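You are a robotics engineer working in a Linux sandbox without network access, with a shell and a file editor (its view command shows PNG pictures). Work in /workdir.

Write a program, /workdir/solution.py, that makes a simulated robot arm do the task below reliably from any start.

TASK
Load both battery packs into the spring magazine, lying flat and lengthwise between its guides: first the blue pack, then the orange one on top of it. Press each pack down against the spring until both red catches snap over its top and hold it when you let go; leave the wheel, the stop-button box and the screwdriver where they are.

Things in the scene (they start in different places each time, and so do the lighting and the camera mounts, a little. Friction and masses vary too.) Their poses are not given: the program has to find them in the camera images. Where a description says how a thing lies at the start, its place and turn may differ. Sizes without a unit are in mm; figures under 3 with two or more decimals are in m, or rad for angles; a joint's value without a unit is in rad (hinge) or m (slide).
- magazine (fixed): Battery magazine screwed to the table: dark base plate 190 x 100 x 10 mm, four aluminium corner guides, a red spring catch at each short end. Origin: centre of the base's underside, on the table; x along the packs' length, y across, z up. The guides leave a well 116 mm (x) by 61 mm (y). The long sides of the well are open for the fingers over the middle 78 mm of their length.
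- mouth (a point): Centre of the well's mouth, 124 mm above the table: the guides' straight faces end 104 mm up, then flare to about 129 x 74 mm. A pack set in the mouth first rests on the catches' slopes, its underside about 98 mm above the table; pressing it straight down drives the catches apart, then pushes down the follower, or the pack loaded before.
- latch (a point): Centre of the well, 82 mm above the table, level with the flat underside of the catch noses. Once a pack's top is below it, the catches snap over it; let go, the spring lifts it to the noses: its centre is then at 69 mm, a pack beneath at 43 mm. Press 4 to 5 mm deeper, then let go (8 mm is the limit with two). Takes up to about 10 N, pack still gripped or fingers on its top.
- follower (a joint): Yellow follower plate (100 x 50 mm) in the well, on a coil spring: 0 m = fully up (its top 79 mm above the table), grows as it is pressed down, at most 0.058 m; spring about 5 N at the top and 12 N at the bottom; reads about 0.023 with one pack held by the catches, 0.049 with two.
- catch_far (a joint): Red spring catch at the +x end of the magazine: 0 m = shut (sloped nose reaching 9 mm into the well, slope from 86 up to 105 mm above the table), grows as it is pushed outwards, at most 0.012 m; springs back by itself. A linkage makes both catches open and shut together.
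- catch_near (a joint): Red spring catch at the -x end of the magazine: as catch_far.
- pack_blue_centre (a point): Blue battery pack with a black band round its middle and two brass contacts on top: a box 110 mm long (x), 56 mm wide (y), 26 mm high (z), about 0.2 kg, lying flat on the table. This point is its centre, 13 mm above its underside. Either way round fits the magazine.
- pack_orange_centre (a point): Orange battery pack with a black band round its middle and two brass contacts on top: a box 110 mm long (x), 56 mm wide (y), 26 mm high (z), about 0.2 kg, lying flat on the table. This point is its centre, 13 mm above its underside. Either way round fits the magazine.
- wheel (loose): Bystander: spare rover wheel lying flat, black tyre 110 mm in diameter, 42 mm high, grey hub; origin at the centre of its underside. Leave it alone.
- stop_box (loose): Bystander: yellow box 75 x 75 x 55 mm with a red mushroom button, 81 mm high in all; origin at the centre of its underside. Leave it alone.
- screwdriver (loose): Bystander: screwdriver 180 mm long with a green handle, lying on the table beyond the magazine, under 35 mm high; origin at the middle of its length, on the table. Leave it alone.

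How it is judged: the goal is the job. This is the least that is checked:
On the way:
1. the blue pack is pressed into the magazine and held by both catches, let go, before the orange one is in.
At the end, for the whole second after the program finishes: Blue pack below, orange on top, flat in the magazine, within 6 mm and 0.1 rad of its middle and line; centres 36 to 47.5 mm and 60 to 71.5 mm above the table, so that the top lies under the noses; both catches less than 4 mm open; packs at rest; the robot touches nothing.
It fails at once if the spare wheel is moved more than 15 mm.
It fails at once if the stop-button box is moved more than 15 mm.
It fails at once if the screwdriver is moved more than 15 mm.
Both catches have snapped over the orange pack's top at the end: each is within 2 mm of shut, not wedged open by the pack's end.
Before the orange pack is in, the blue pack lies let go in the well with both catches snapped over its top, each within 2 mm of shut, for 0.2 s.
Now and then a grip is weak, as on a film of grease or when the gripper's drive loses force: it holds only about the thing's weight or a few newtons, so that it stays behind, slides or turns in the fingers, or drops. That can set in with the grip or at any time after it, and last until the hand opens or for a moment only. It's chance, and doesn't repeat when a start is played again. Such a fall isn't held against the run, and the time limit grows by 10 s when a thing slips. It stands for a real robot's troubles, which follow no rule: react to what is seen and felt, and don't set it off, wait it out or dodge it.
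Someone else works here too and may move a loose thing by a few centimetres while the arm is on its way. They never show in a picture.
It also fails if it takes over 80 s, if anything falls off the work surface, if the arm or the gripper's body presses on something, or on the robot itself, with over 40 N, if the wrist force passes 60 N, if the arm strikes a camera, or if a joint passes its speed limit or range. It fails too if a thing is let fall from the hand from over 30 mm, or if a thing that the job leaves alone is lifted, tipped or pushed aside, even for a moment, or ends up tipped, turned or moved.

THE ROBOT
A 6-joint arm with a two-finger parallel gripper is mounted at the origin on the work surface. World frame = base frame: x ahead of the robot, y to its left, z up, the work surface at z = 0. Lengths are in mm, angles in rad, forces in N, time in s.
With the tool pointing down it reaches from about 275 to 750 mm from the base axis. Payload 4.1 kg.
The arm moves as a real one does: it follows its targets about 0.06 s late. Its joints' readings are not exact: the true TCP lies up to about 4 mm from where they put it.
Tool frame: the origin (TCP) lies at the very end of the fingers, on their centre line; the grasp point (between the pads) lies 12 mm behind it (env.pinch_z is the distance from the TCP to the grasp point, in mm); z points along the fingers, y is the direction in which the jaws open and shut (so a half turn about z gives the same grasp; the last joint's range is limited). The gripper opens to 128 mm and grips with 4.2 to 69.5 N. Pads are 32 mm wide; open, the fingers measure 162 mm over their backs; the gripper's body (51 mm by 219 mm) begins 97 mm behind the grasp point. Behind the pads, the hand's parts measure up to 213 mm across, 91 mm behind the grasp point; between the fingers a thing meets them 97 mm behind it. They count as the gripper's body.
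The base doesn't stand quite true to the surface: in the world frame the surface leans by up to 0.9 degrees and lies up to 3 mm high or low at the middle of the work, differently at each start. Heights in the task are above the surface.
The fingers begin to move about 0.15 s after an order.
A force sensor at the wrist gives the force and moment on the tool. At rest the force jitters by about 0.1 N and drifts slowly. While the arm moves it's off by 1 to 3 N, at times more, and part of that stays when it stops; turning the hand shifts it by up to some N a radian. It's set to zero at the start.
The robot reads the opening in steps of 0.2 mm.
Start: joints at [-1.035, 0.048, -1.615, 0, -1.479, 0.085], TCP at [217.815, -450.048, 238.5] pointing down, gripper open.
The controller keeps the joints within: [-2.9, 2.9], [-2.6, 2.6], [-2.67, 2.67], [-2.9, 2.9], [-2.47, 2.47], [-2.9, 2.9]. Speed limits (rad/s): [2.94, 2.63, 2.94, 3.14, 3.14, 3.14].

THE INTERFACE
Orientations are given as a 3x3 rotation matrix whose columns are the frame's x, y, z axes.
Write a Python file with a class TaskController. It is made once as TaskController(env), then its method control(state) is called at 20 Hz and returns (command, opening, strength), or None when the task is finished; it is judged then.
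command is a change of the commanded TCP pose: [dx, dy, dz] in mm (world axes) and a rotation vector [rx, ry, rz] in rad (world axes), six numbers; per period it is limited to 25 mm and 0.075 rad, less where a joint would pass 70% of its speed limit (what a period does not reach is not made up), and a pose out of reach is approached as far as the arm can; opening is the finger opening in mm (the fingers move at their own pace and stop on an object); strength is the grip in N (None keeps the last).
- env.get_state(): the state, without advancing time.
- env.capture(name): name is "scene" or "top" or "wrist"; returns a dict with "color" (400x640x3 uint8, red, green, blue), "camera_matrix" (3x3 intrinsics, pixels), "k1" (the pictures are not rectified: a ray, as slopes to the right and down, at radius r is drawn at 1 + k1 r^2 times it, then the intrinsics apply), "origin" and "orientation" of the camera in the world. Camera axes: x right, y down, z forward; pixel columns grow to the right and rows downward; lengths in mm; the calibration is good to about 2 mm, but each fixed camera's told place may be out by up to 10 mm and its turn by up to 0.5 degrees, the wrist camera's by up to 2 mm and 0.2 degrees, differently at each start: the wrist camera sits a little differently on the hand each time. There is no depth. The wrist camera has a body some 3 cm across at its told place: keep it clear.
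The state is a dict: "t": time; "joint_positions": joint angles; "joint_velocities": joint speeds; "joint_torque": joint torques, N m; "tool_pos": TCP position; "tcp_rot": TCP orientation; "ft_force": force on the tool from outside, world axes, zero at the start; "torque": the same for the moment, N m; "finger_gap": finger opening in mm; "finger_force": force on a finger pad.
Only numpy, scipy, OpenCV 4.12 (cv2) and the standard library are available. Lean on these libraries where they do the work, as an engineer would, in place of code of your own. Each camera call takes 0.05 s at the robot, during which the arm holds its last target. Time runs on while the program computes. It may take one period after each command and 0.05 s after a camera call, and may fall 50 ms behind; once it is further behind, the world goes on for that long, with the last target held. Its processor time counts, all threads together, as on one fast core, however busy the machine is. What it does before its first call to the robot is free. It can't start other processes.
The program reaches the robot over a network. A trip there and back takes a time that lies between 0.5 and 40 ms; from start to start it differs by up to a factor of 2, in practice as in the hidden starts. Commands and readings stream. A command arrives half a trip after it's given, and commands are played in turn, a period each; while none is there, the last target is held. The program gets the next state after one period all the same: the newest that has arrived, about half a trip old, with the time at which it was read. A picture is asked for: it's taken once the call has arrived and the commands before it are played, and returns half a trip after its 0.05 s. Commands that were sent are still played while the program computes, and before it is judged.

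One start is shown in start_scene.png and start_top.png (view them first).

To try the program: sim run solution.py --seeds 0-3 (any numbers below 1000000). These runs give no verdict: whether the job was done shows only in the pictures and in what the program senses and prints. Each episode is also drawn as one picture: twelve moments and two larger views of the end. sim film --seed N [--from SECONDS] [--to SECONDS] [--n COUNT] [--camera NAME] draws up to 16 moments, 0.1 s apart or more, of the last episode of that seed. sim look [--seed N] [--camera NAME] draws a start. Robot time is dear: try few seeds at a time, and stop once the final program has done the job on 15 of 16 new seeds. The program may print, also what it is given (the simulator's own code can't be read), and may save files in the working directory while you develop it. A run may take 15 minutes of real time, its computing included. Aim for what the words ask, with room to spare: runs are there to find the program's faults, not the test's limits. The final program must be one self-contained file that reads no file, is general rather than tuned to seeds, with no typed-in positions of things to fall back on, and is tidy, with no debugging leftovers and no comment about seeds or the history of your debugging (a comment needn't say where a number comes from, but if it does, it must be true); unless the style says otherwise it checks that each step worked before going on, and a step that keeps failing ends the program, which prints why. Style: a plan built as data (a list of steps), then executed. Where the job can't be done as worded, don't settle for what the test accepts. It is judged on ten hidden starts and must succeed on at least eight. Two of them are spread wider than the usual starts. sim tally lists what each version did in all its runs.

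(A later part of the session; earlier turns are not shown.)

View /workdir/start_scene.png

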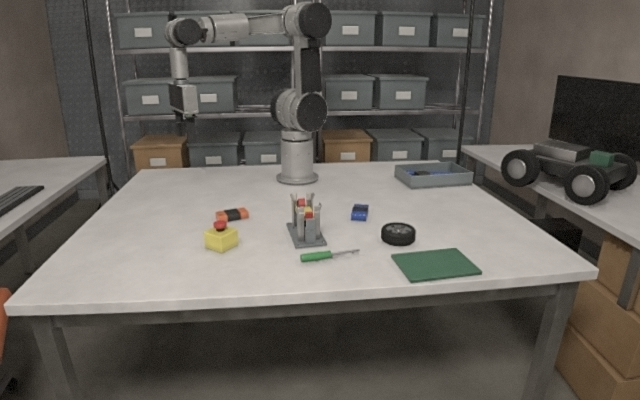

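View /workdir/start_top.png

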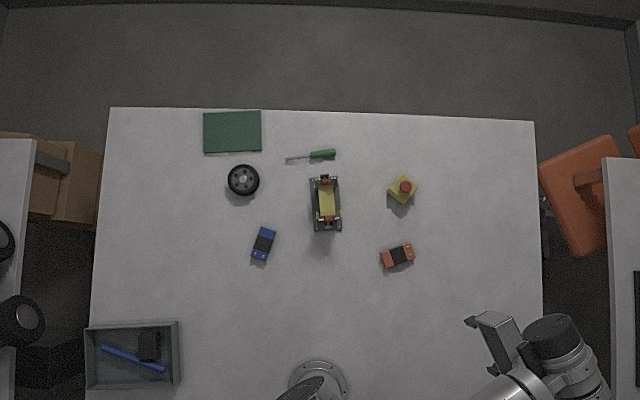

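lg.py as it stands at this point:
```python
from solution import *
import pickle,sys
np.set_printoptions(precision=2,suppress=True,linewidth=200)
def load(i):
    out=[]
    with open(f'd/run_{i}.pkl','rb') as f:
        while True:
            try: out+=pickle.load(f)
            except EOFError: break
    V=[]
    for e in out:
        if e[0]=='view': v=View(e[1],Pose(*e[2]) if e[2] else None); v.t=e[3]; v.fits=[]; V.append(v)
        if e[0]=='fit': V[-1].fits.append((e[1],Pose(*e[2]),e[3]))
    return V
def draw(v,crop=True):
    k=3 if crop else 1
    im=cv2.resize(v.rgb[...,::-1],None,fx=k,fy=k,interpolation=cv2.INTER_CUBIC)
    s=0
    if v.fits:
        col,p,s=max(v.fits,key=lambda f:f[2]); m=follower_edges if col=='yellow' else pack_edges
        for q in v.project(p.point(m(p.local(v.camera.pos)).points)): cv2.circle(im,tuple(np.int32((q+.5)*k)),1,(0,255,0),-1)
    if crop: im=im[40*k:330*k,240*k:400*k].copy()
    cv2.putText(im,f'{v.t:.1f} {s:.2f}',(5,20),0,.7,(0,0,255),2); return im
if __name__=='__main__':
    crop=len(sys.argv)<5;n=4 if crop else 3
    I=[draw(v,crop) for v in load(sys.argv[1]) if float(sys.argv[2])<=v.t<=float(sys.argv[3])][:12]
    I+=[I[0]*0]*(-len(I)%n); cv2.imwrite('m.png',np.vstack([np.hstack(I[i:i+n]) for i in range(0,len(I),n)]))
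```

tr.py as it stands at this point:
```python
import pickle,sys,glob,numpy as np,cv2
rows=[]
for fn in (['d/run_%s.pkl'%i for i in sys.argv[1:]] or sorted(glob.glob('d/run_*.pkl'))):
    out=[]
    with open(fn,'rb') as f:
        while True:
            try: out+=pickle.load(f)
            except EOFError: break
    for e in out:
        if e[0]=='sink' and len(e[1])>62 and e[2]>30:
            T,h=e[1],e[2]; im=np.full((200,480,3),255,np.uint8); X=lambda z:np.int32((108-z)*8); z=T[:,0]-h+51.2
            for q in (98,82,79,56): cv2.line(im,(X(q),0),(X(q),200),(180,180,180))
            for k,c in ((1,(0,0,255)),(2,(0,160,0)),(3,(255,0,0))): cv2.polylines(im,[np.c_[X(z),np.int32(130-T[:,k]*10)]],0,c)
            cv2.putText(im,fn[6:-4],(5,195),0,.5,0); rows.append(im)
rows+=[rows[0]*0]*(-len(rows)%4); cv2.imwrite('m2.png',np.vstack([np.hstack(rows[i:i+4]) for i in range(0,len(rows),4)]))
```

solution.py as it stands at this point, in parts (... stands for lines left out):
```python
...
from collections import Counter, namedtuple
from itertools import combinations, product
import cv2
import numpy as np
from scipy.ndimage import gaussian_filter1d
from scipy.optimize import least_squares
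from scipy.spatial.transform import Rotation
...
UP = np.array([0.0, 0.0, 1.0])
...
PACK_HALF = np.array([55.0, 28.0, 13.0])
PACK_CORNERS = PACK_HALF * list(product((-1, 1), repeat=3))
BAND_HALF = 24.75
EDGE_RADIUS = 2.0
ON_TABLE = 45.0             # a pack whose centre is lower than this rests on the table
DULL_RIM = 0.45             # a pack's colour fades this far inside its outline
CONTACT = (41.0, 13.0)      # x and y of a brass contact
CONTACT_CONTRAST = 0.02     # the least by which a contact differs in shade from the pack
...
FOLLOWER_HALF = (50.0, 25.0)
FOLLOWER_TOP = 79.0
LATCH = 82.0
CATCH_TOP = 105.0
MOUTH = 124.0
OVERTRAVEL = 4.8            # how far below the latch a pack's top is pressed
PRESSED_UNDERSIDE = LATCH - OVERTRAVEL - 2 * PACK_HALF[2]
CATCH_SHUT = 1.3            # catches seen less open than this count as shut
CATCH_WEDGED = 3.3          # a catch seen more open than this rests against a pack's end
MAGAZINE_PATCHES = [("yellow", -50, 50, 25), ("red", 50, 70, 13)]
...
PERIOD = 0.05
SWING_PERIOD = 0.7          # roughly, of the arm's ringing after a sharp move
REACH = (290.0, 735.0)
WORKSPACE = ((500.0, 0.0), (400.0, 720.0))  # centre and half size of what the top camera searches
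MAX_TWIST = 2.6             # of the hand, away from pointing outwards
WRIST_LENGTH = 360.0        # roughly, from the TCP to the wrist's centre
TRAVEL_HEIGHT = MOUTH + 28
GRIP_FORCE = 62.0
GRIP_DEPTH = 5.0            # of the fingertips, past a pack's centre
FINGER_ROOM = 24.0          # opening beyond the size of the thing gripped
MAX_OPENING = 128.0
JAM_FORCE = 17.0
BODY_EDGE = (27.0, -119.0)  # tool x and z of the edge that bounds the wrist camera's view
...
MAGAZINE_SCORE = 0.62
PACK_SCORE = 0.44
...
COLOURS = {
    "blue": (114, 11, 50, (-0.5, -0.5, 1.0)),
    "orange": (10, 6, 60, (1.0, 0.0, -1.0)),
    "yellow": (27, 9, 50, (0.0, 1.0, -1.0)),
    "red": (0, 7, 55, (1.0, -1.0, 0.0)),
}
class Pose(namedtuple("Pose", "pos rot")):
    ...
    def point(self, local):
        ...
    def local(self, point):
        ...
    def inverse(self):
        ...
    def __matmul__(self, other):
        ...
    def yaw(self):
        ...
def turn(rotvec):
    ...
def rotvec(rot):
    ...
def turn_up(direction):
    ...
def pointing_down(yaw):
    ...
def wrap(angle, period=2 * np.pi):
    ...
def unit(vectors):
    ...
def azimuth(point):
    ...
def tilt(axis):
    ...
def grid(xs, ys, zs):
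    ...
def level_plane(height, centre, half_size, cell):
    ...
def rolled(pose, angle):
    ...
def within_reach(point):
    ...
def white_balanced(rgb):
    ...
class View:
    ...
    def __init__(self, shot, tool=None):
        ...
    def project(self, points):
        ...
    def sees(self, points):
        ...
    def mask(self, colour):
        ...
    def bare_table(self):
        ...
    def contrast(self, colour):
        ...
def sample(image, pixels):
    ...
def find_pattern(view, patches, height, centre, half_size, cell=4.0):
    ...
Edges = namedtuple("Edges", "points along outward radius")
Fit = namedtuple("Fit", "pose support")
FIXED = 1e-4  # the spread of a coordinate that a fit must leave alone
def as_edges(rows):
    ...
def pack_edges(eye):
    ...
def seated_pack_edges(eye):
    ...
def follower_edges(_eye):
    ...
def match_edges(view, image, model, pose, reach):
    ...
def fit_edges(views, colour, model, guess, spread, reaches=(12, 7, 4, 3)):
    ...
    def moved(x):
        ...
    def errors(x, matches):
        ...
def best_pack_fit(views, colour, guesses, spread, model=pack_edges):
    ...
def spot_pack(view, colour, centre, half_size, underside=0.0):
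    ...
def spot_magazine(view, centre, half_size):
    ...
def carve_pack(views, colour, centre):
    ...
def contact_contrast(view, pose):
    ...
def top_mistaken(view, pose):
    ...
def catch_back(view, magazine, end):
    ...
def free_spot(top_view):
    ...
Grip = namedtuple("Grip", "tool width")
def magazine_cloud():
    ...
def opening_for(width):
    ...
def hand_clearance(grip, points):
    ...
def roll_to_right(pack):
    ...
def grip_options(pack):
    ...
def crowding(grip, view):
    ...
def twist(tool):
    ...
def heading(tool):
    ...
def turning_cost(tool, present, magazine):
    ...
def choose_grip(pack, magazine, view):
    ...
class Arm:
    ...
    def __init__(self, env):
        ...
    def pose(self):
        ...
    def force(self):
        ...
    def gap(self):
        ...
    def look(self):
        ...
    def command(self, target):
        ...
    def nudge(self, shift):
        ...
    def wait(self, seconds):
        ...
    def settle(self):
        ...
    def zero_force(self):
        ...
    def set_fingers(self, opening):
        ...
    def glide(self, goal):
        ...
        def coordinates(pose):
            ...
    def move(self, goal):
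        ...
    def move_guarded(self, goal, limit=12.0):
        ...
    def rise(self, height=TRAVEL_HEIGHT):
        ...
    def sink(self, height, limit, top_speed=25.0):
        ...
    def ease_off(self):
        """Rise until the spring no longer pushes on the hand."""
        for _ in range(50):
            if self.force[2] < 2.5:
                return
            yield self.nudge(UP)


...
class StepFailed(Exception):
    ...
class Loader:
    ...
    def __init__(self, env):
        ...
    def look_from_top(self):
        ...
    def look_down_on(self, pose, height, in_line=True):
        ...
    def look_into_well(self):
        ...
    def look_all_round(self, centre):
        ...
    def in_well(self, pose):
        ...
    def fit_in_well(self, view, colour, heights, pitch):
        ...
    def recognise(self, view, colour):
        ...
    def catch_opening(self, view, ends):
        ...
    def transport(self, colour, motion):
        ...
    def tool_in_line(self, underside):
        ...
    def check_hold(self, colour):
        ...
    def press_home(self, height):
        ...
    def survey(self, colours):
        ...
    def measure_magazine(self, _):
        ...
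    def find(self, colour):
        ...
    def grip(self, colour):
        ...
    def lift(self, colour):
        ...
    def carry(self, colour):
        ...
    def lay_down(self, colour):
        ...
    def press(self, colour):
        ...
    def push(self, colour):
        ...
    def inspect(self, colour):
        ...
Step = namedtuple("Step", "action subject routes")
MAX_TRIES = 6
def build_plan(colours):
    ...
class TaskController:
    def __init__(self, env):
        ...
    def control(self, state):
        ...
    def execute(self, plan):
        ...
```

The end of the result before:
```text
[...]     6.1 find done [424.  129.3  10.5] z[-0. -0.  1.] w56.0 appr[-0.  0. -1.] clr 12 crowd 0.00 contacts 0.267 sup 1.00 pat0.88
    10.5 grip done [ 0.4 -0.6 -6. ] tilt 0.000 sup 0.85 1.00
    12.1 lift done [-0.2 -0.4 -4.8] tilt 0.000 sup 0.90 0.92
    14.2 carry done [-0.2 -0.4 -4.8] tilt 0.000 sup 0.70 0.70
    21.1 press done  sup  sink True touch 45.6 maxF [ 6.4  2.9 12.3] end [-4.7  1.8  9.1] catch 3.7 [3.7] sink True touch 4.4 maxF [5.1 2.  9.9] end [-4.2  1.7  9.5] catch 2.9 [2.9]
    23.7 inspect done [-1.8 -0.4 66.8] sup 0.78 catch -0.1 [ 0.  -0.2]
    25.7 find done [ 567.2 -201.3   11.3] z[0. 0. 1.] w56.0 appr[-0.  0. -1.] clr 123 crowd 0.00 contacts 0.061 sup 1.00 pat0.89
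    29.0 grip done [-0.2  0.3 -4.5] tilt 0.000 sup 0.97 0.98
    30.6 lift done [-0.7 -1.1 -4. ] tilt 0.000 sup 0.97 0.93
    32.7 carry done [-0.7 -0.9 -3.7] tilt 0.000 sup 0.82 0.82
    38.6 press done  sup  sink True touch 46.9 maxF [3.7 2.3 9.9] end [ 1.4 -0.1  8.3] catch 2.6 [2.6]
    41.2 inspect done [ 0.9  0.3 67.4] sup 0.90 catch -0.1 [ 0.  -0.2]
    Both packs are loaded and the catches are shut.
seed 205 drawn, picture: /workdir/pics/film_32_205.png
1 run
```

```bash
cd /workdir; cat > t8.py <<'E'
from lg import *
I=[]
for r in ('588_4','712_-52'):
    V=load(r); m=V[2].fits[0][1]
    for v in V[2:]:
        p=m.local(v.tool.pos)
        if np.hypot(*p[:2])<45:
            P=grid(np.arange(100,35,-.2),np.arange(40,-40,-.2),[105])[:,:,0].transpose(1,0,2)
            im=sample(v.rgb[...,::-1].copy(),np.ascontiguousarray(v.project(m.point(P)))).astype(np.uint8)
            cv2.line(im,(0,158),(400,158),(0,255,0)); cv2.putText(im,f'{r} {v.t:.1f} {p.round()}',(5,20),0,.55,(0,0,255),1); I.append(im)
I=I[:12];I+=[I[0]*0]*(-len(I)%4); cv2.imwrite('m.png',np.vstack([np.hstack(I[i:i+4]) for i in range(0,len(I),4)]))
E
python3 t8.py
```

View /workdir/m.png

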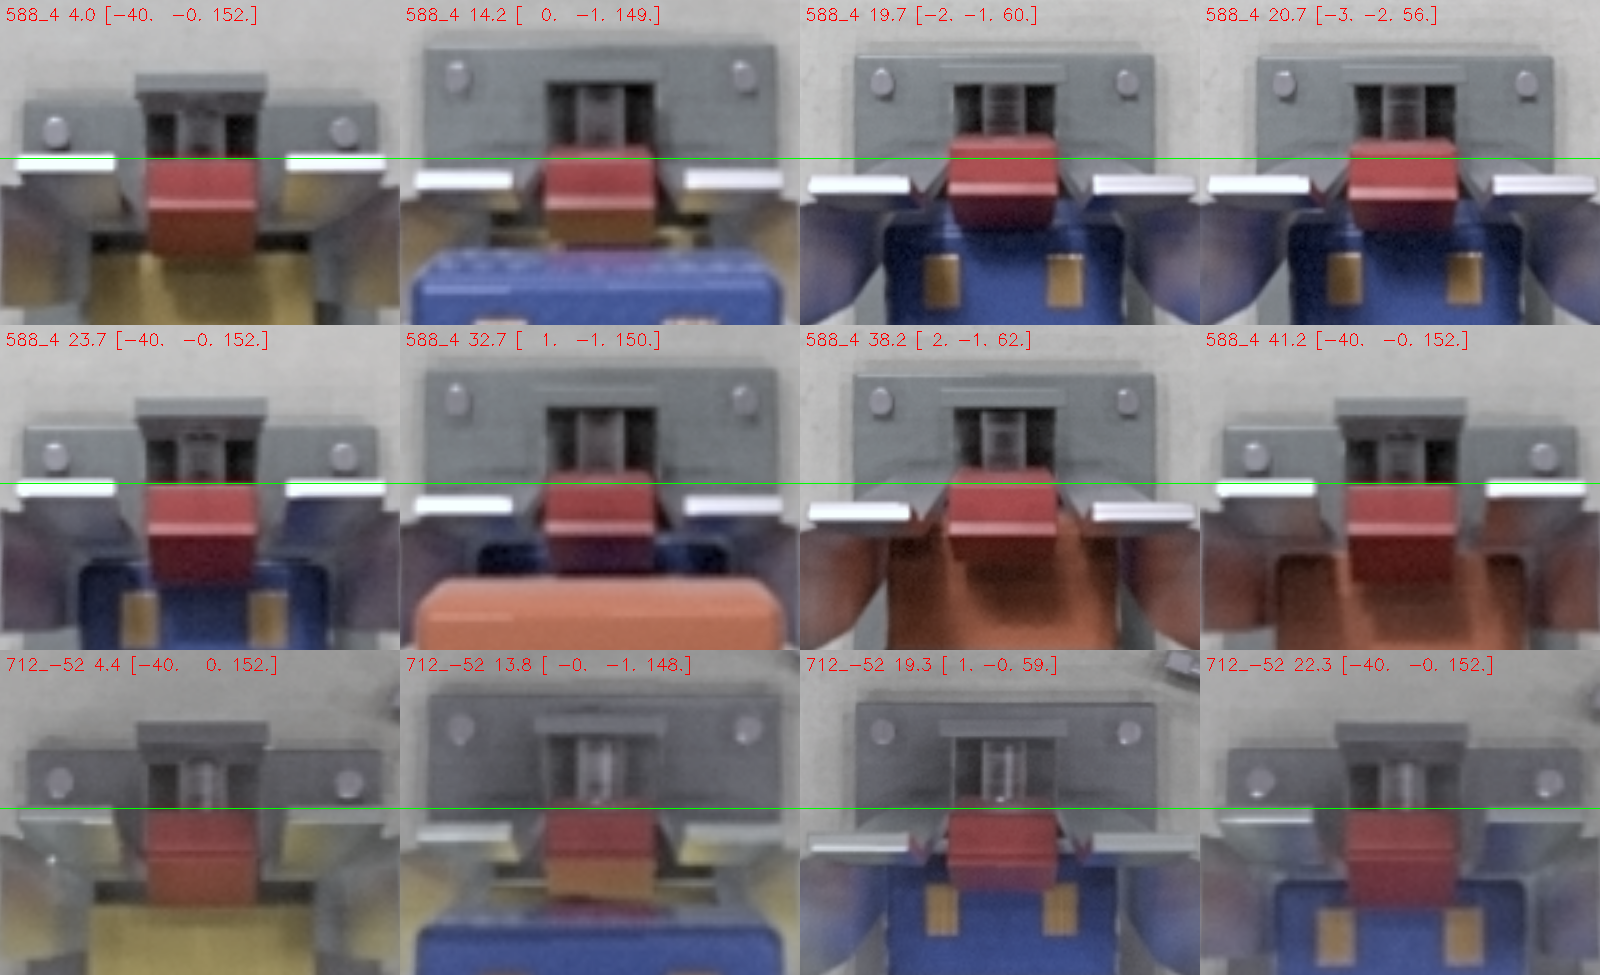

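```bash
cd /workdir; cat > t9.py <<'E'
from lg import *
import glob,os
for f in sorted(glob.glob('d/run_*'),key=os.path.getmtime)[::-1]:
    V=load(f[6:-4]); m=V[2].fits[0][1]; print(f)
    for v in V[3:]:
        if v.tool is None: continue
        p=m.local(v.tool.pos)
        if v.fits: c=v.fits[-1][0]
        if np.hypot(*p[:2])<10 and (p[2]<66 or 145<p[2]<151.5):
            F=fit_edges([v],c,seated_pack_edges,Pose(v.tool.pos+5*UP,m.rot),(8,3,8,FIXED,.1,.02))
            q=m.inverse()@F.pose; print('  ',c,round(v.t),p,q.pos-p,'pitch',(rotvec(q.rot)[1]*57.3).round(1),round(F.support,2),'catch',(catch_back(v,m,1)-catch_back(V[2],m,1)).round(1))
E
python3 t9.py; python3 tr.py 588_4; python3 lg.py 588_4 14 24
```

View /workdir/m2.png

View /workdir/m.png

```text
d/run_588_4.pkl
   blue 14 [  0.37  -0.79 149.45] [-0.79  1.1   3.95] pitch 1.3 0.8 catch 0.9
   blue 20 [-2.1  -1.38 59.75] [-3.39  0.82  1.34] pitch -2.9 0.78 catch 3.7
   blue 21 [-2.5  -1.58 55.9 ] [-3.47  0.73  1.24] pitch -3.1 0.74 catch 2.9
   orange 33 [  0.87  -1.43 149.56] [-1.14  0.91  3.14] pitch 0.7 0.93 catch 0.9
   orange 38 [ 2.1  -0.87 61.67] [-1.72  0.93  2.2 ] pitch 0.7 0.87 catch 2.6
d/run_712_-52.pkl
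   blue 14 [ -0.01  -0.51 148.38] [-1.32  0.15  4.28] pitch 1.4 0.94 catch 0.1
   blue 19 [ 0.59 -0.21 59.4 ] [-0.95  0.38  4.73] pitch 1.0 0.73 catch -0.7
   orange 31 [  0.23   0.09 147.58] [-0.53  0.11  5.73] pitch 0.6 0.98 catch 0.3
d/run_520_-88.pkl
   blue 66 [ -1.11   1.02 147.43] [-0.45 -0.35  4.51] pitch 1.0 0.98 catch 0.6
   blue 71 [-1.18  0.35 57.2 ] [-0.57 -0.38  4.35] pitch 1.4 0.79 catch -0.2
   orange 84 [ -0.21   0.38 146.49] [-0.11 -0.73  6.33] pitch -0.0 1.0 catch 0.4
d/run_636_-56.pkl
   blue 58 [ -1.85  -0.43 147.15] [-1.26  0.27  4.01] pitch 2.0 0.98 catch 0.4
   blue 63 [-0.94 -0.64 56.77] [-1.45  0.58  3.72] pitch 2.3 0.77 catch -0.2
   orange 75 [ -1.48  -1.15 146.89] [-0.02  0.46  5.62] pitch -0.1 0.98 catch 0.5
d/run_620_100.pkl
   blue 14 [ -0.17   0.92 147.7 ] [-0.4  -1.61  4.99] pitch 0.4 0.94 catch 0.9
   blue 19 [-0.16  1.44 58.92] [-1.78 -1.97  2.89] pitch 2.3 0.85 catch 0.3
   orange 50 [ -0.01   1.43 149.1 ] [-0.58 -1.71  4.34] pitch -0.3 0.93 catch 1.0
   orange 55 [-0.49  1.54 59.53] [-1.55 -1.87  4.76] pitch -0.5 0.88 catch 0.2
d/run_660_76.pkl
   blue 15 [ -0.48  -1.08 147.93] [-0.57  0.52  3.95] pitch 1.6 0.91 catch 0.6
   blue 20 [ 1.08  0.06 59.48] [-1.51  0.46  6.91] pitch 3.1 0.78 catch 5.1
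   blue 21 [ 1.13  0.11 57.75] [-1.31  0.53  7.31] pitch 2.7 0.77 catch 0.4
   orange 55 [  0.26   0.01 147.51] [-0.27  0.38  5.24] pitch -1.0 0.94 catch 0.6
   orange 60 [ 0.05 -0.69 59.2 ] [-1.08  0.5   4.11] pitch -0.2 0.93 catch 0.3
d/run_556_-12.pkl
   orange 59 [ -0.35   0.55 148.63] [-0.31 -0.65  4.96] pitch 0.1 0.96 catch 0.7
   orange 64 [-0.29  0.51 59.42] [-0.78 -0.68  4.09] pitch 0.9 0.91 catch 0.2
d/run_664_-12.pkl
   blue 49 [ -0.19   0.42 147.66] [-1.12 -0.3   3.63] pitch 0.4 0.94 catch 0.6
   blue 55 [-0.48 -0.04 60.51] [-1.22 -0.25  3.8 ] pitch 0.7 0.75 catch 0.2
   orange 67 [ -0.1    0.43 149.14] [-0.89 -0.47  3.16] pitch 1.1 0.93 catch 0.6
   orange 73 [ 0.67  0.38 60.14] [-1.56 -0.41  7.32] pitch 0.7 0.85 catch -0.1
d/run_644_0.pkl
   blue 13 [  0.66  -0.58 150.12] [-1.12 -0.3   3.02] pitch 1.4 0.98 catch 0.7
   blue 18 [ 0.38  0.02 60.29] [-6.05 -2.78 28.99] pitch 2.1 0.45 catch 4.9
   blue 19 [ 0.1  -0.11 58.35] [-6.94 -6.3   8.58] pitch 0.8 0.23 catch 4.9
   blue 19 [ 0.31  0.01 57.2 ] [ 1.28 -0.73 29.  ] pitch -17.2 0.37 catch 4.9
   orange 39 [  0.29  -0.05 150.42] [-0.54 -0.26  3.4 ] pitch 0.4 0.96 catch 0.7
   orange 44 [ 0.   -0.32 61.26] [ 4.18 -0.11 29.  ] pitch -12.0 0.24 catch 5.3
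   orange 45 [-0.31 -0.51 59.27] [ 1.73 -0.16 29.  ] pitch -15.8 0.48 catch 5.4
   orange 46 [-0.08 -0.4  58.17] [-12.95  -0.5   27.79] pitch -17.2 0.25 catch 5.3
d/run_584_12.pkl
   blue 20 [  0.39  -1.09 149.79] [-0.97  0.19  4.1 ] pitch 0.2 0.92 catch 0.7
   blue 25 [ 0.91 -0.6  60.37] [-0.91  0.33  4.28] pitch -0.1 0.8 catch -0.1
   orange 40 [  0.38   0.17 149.97] [-0.41  0.02  3.89] pitch -0.2 0.94 catch 0.5
   orange 46 [ 0.02 -0.72 61.25] [-0.96  0.05  2.9 ] pitch -0.0 0.89 catch -0.2
d/run_628_92.pkl
   blue 15 [  0.08  -1.66 147.79] [-1.01  1.52  4.46] pitch 0.5 0.96 catch 0.4
   blue 20 [-0.44 -1.51 58.69] [-0.96  1.59  4.81] pitch 0.4 0.75 catch -0.1
   orange 32 [  0.54  -1.01 150.51] [-0.4   1.48  4.67] pitch -0.0 0.94 catch 0.4
   orange 37 [-0.54 -1.67 59.45] [-0.57  1.44  3.98] pitch 0.6 0.81 catch 0.0
d/run_572_60.pkl
   blue 13 [  1.56  -0.84 149.58] [-1.23  0.02  3.11] pitch 0.3 0.98 catch 0.8
   blue 18 [ 0.66 -0.24 60.66] [-1.12 -0.11  3.47] pitch 0.3 0.87 catch 0.5
   orange 30 [  0.9    0.21 149.82] [-0.79 -0.33  3.97] pitch -0.2 1.0 catch 0.8
   orange 35 [ 0.69 -0.02 60.92] [-0.9  -0.28  3.83] pitch -0.0 0.87 catch 0.5
d/run_588_-76.pkl
   blue 13 [  0.27   0.31 148.51] [-0.6  -0.31  3.9 ] pitch 0.5 1.0 catch 0.5
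   blue 18 [-0.59  0.13 59.32] [-0.77 -0.35  3.72] pitch 1.1 0.79 catch 0.3
   orange 30 [ -0.34   1.01 148.46] [-0.23 -0.45  4.77] pitch -0.2 0.89 catch 0.5
   orange 35 [-0.24  0.19 59.32] [-0.76 -0.53  3.79] pitch 0.2 0.89 catch 0.4
```

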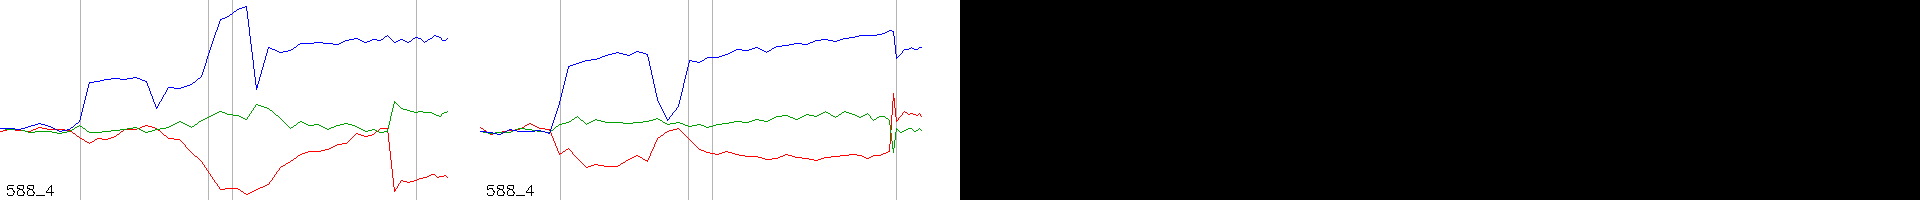

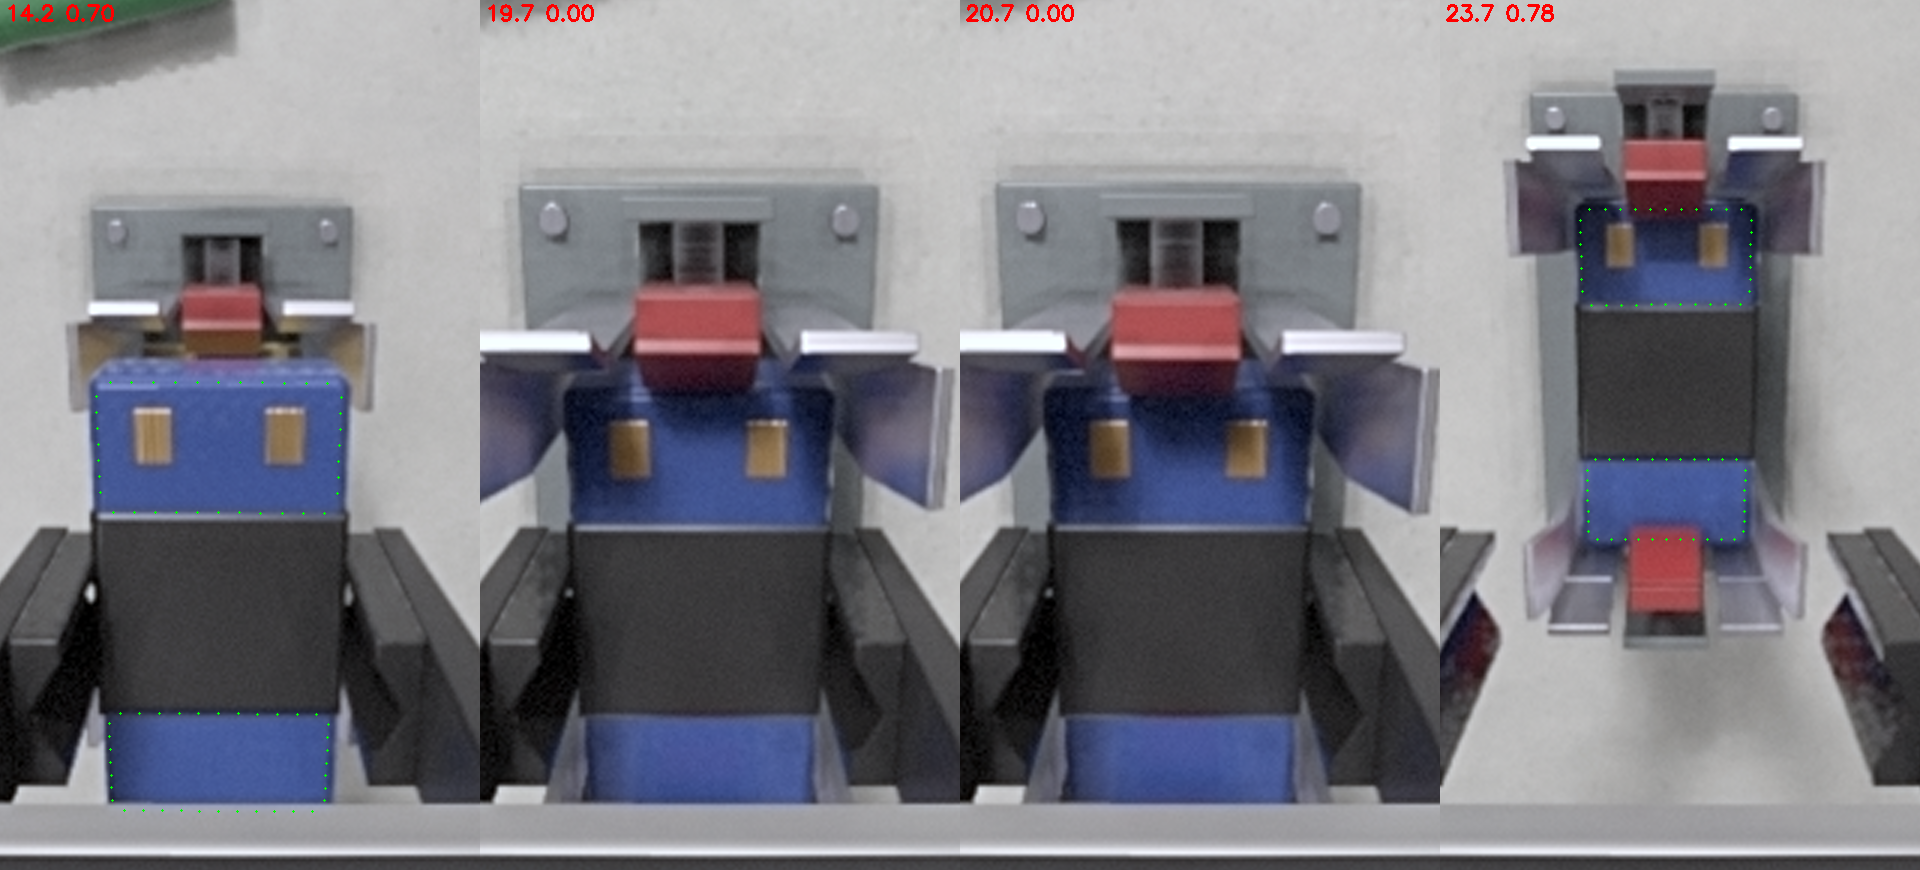

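```bash
cd /workdir; sed -i 's/yield self.nudge(UP)/yield self.nudge(0.6 * UP)/; s/for _ in range(50):/for _ in range(70):/' solution.py; sim run solution.py --seeds 300-307 | grep -v drawn
```

```text
seed 300: ran (39.21 s, 0.22 s of it while the program computed)
  peaks (forces smoothed over 0.04 s; joint_speed as a share of its limit): {'wrist_N': 8.86, 'joint_speed': 0.43}; upsets: ['pack_blue was moved 15 mm at 4.7 s']
  printed:
    Both packs are loaded and the catches are shut.
seed 301: ran (40.68 s, 0.26 s of it while the program computed)
  peaks (forces smoothed over 0.04 s; joint_speed as a share of its limit): {'wrist_N': 9.21, 'joint_speed': 0.52}; upsets: ['pack_blue was moved 23 mm at 1.1 s']
  printed:
    Both packs are loaded and the catches are shut.
seed 302: ran (40.12 s, 0.14 s of it while the program computed)
  peaks (forces smoothed over 0.04 s; joint_speed as a share of its limit): {'wrist_N': 7.67, 'joint_speed': 0.31}; upsets: ['pack_blue was moved 35 mm at 4.9 s']
  printed:
    Both packs are loaded and the catches are shut.
seed 303: ran (39.71 s, 0.22 s of it while the program computed)
  peaks (forces smoothed over 0.04 s; joint_speed as a share of its limit): {'wrist_N': 8.71, 'joint_speed': 0.48}
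  printed:
    Both packs are loaded and the catches are shut.
seed 304: ran (41.95 s, 0.22 s of it while the program computed)
  peaks (forces smoothed over 0.04 s; joint_speed as a share of its limit): {'wrist_N': 9.5, 'joint_speed': 0.52}
  printed:
    Both packs are loaded and the catches are shut.
seed 305: ran (42.66 s, 0.17 s of it while the program computed)
  peaks (forces smoothed over 0.04 s; joint_speed as a share of its limit): {'wrist_N': 9.03, 'joint_speed': 0.54}; upsets: ['pack_blue was moved 32 mm at 0.5 s']
  printed:
    Both packs are loaded and the catches are shut.
seed 306: ran (41.01 s, 0.27 s of it while the program computed)
  peaks (forces smoothed over 0.04 s; joint_speed as a share of its limit): {'wrist_N': 9.1, 'joint_speed': 0.52}; upsets: ['pack_blue was moved 31 mm at 1.1 s']
  printed:
    Both packs are loaded and the catches are shut.
seed 307: ran (43.84 s, 0.27 s of it while the program computed)
  peaks (forces smoothed over 0.04 s; joint_speed as a share of its limit): {'wrist_N': 8.56, 'joint_speed': 0.32}
  printed:
    Both packs are loaded and the catches are shut.
8 run
```

```bash
cd /workdir; sim run solution.py --seeds 308-315 | grep -v drawn; python3 - <<'E'
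import cv2,glob,numpy as np
A=[];B=[]
for s in range(300,316):
    im=cv2.imread(glob.glob(f'pics/film_*_{s}.png')[0])
    a=cv2.resize(im[745:975,230:370],None,fx=1.6,fy=1.6);cv2.putText(a,str(s),(2,16),0,.6,(0,0,255),2);A.append(a)
cv2.imwrite('m.png',np.vstack([np.hstack(A[:8]),np.hstack(A[8:])]))
E
sim tally
```

View /workdir/m.png

```text
seed 308: ran (40.61 s, 0.15 s of it while the program computed)
  peaks (forces smoothed over 0.04 s; joint_speed as a share of its limit): {'wrist_N': 8.65, 'joint_speed': 0.53}; upsets: ['pack_blue was moved 21 mm at 4.8 s']
  printed:
    Both packs are loaded and the catches are shut.
seed 309: ran (40.57 s, 0.15 s of it while the program computed)
  peaks (forces smoothed over 0.04 s; joint_speed as a share of its limit): {'wrist_N': 8.39, 'joint_speed': 0.52}
  printed:
    Both packs are loaded and the catches are shut.
seed 310: ran (48.1 s, 0.22 s of it while the program computed)
  peaks (forces smoothed over 0.04 s; joint_speed as a share of its limit): {'wrist_N': 9.55, 'joint_speed': 0.33}
  printed:
    21.5 s: inspect blue failed: the catches are not shut.
    Both packs are loaded and the catches are shut.
seed 311: ran (57.33 s, 0.32 s of it while the program computed)
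  peaks (forces smoothed over 0.04 s; joint_speed as a share of its limit): {'wrist_N': 18.0, 'joint_speed': 0.42}
  printed:
    29.6 s: setting the orange pack down to grip it afresh.
    Both packs are loaded and the catches are shut.
seed 312: ran (40.6 s, 0.26 s of it while the program computed)
  peaks (forces smoothed over 0.04 s; joint_speed as a share of its limit): {'wrist_N': 8.97, 'joint_speed': 0.52}; upsets: ['pack_blue was moved 31 mm at 4.6 s']
  printed:
    Both packs are loaded and the catches are shut.
seed 313: ran (41.48 s, 0.21 s of it while the program computed)
  peaks (forces smoothed over 0.04 s; joint_speed as a share of its limit): {'wrist_N': 9.29, 'joint_speed': 0.54}; upsets: ['pack_blue was moved 16 mm at 0.9 s']
  printed:
    Both packs are loaded and the catches are shut.
seed 314: ran (40.34 s, 0.28 s of it while the program computed)
  peaks (forces smoothed over 0.04 s; joint_speed as a share of its limit): {'wrist_N': 8.85, 'joint_speed': 0.52}; upsets: ['pack_blue was moved 18 mm at 4.8 s']
  printed:
    Both packs are loaded and the catches are shut.
seed 315: ran (40.98 s, 0.32 s of it while the program computed)
  peaks (forces smoothed over 0.04 s; joint_speed as a share of its limit): {'wrist_N': 9.11, 'joint_speed': 0.51}
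  printed:
    Both packs are loaded and the catches are shut.
8 run
versions 1-5: 8 runs
version 6, devB.py: 1 runs, on seeds 5; peak wrist force 23 N, highest fall 8 mm, largest shift of a thing to be left alone 0 mm
version 7, devC.py: 1 runs, on seeds 6; peak wrist force 19 N, highest fall 0 mm, largest shift of a thing to be left alone 0 mm
version 8, devB.py: 1 runs, on seeds 7; peak wrist force 10 N, highest fall 105 mm, largest shift of a thing to be left alone 0 mm
version 9, solution.py: 6 runs, on seeds 100-105; peak wrist force 39 N, highest fall 5 mm, largest shift of a thing to be left alone 0 mm
version 10, dev.py: 1 runs, on seeds 105; peak wrist force 15 N, highest fall 0 mm, largest shift of a thing to be left alone 0 mm
version 11, devA.py: 1 runs, on seeds 8; peak wrist force 7 N, highest fall 46 mm, largest shift of a thing to be left alone 0 mm
version 12, devA.py: 2 runs, on seeds 8-9; peak wrist force 12 N, highest fall 66 mm, largest shift of a thing to be left alone 0 mm
version 13, devA.py: 1 runs, on seeds 46; peak wrist force 8 N, highest fall 13 mm, largest shift of a thing to be left alone 0 mm
version 14, solution.py: 8 runs, on seeds 200-207; peak wrist force 30 N, highest fall 0 mm, largest shift of a thing to be left alone 0 mm
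version 15, dev.py: 1 runs, on seeds 205; peak wrist force 18 N, highest fall 0 mm, largest shift of a thing to be left alone 0 mm
version 16, dev.py: 1 runs, on seeds 205; peak wrist force 12 N, highest fall 0 mm, largest shift of a thing to be left alone 0 mm
version 17, solution.py as it stands: 16 runs, on seeds 300-315; peak wrist force 18 N, highest fall 0 mm, largest shift of a thing to be left alone 0 mm
```

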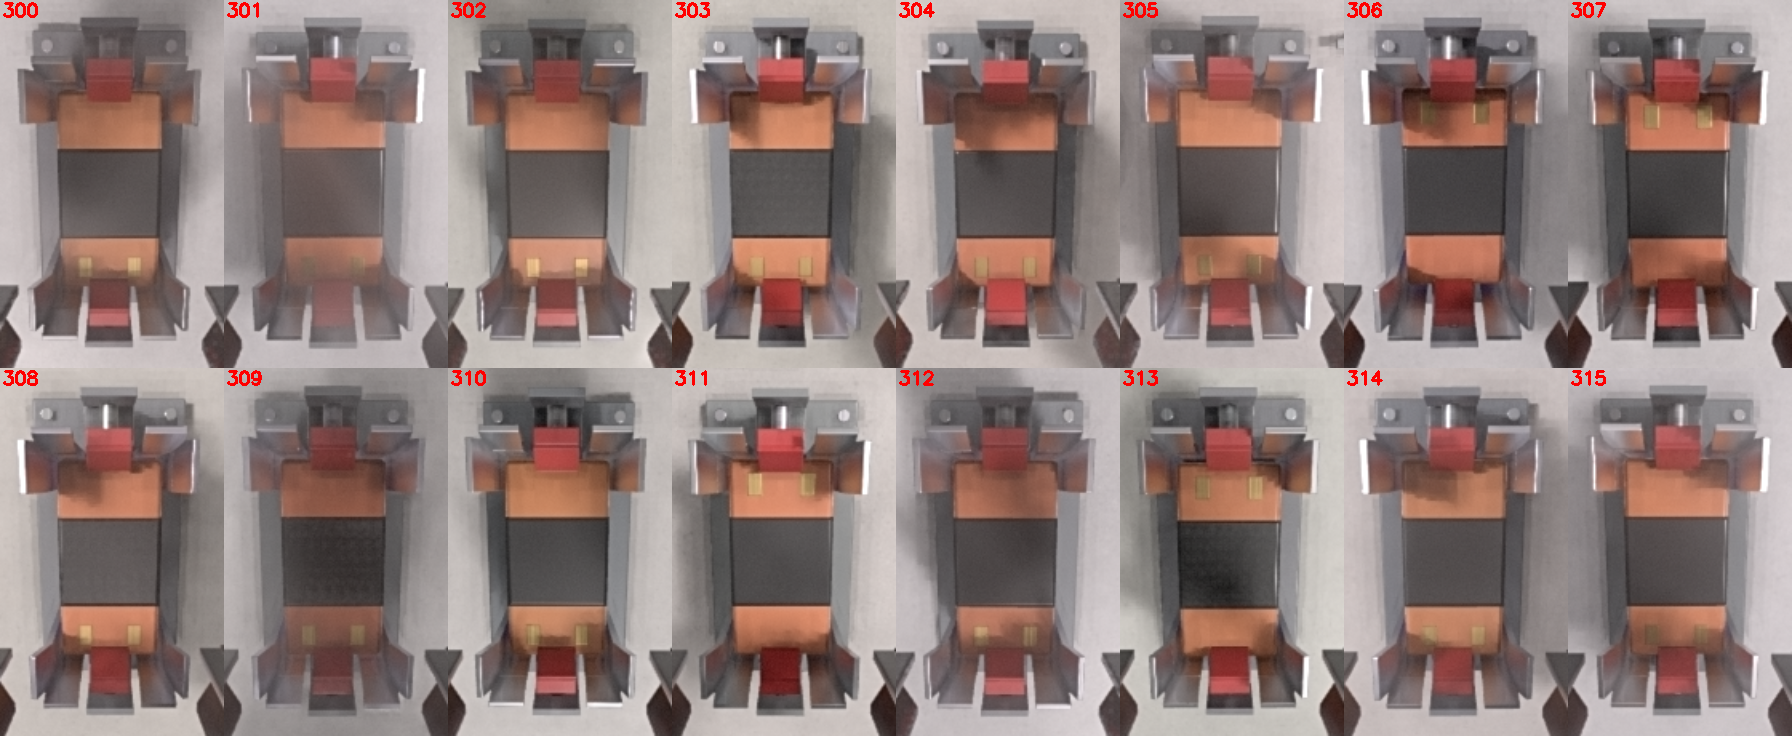

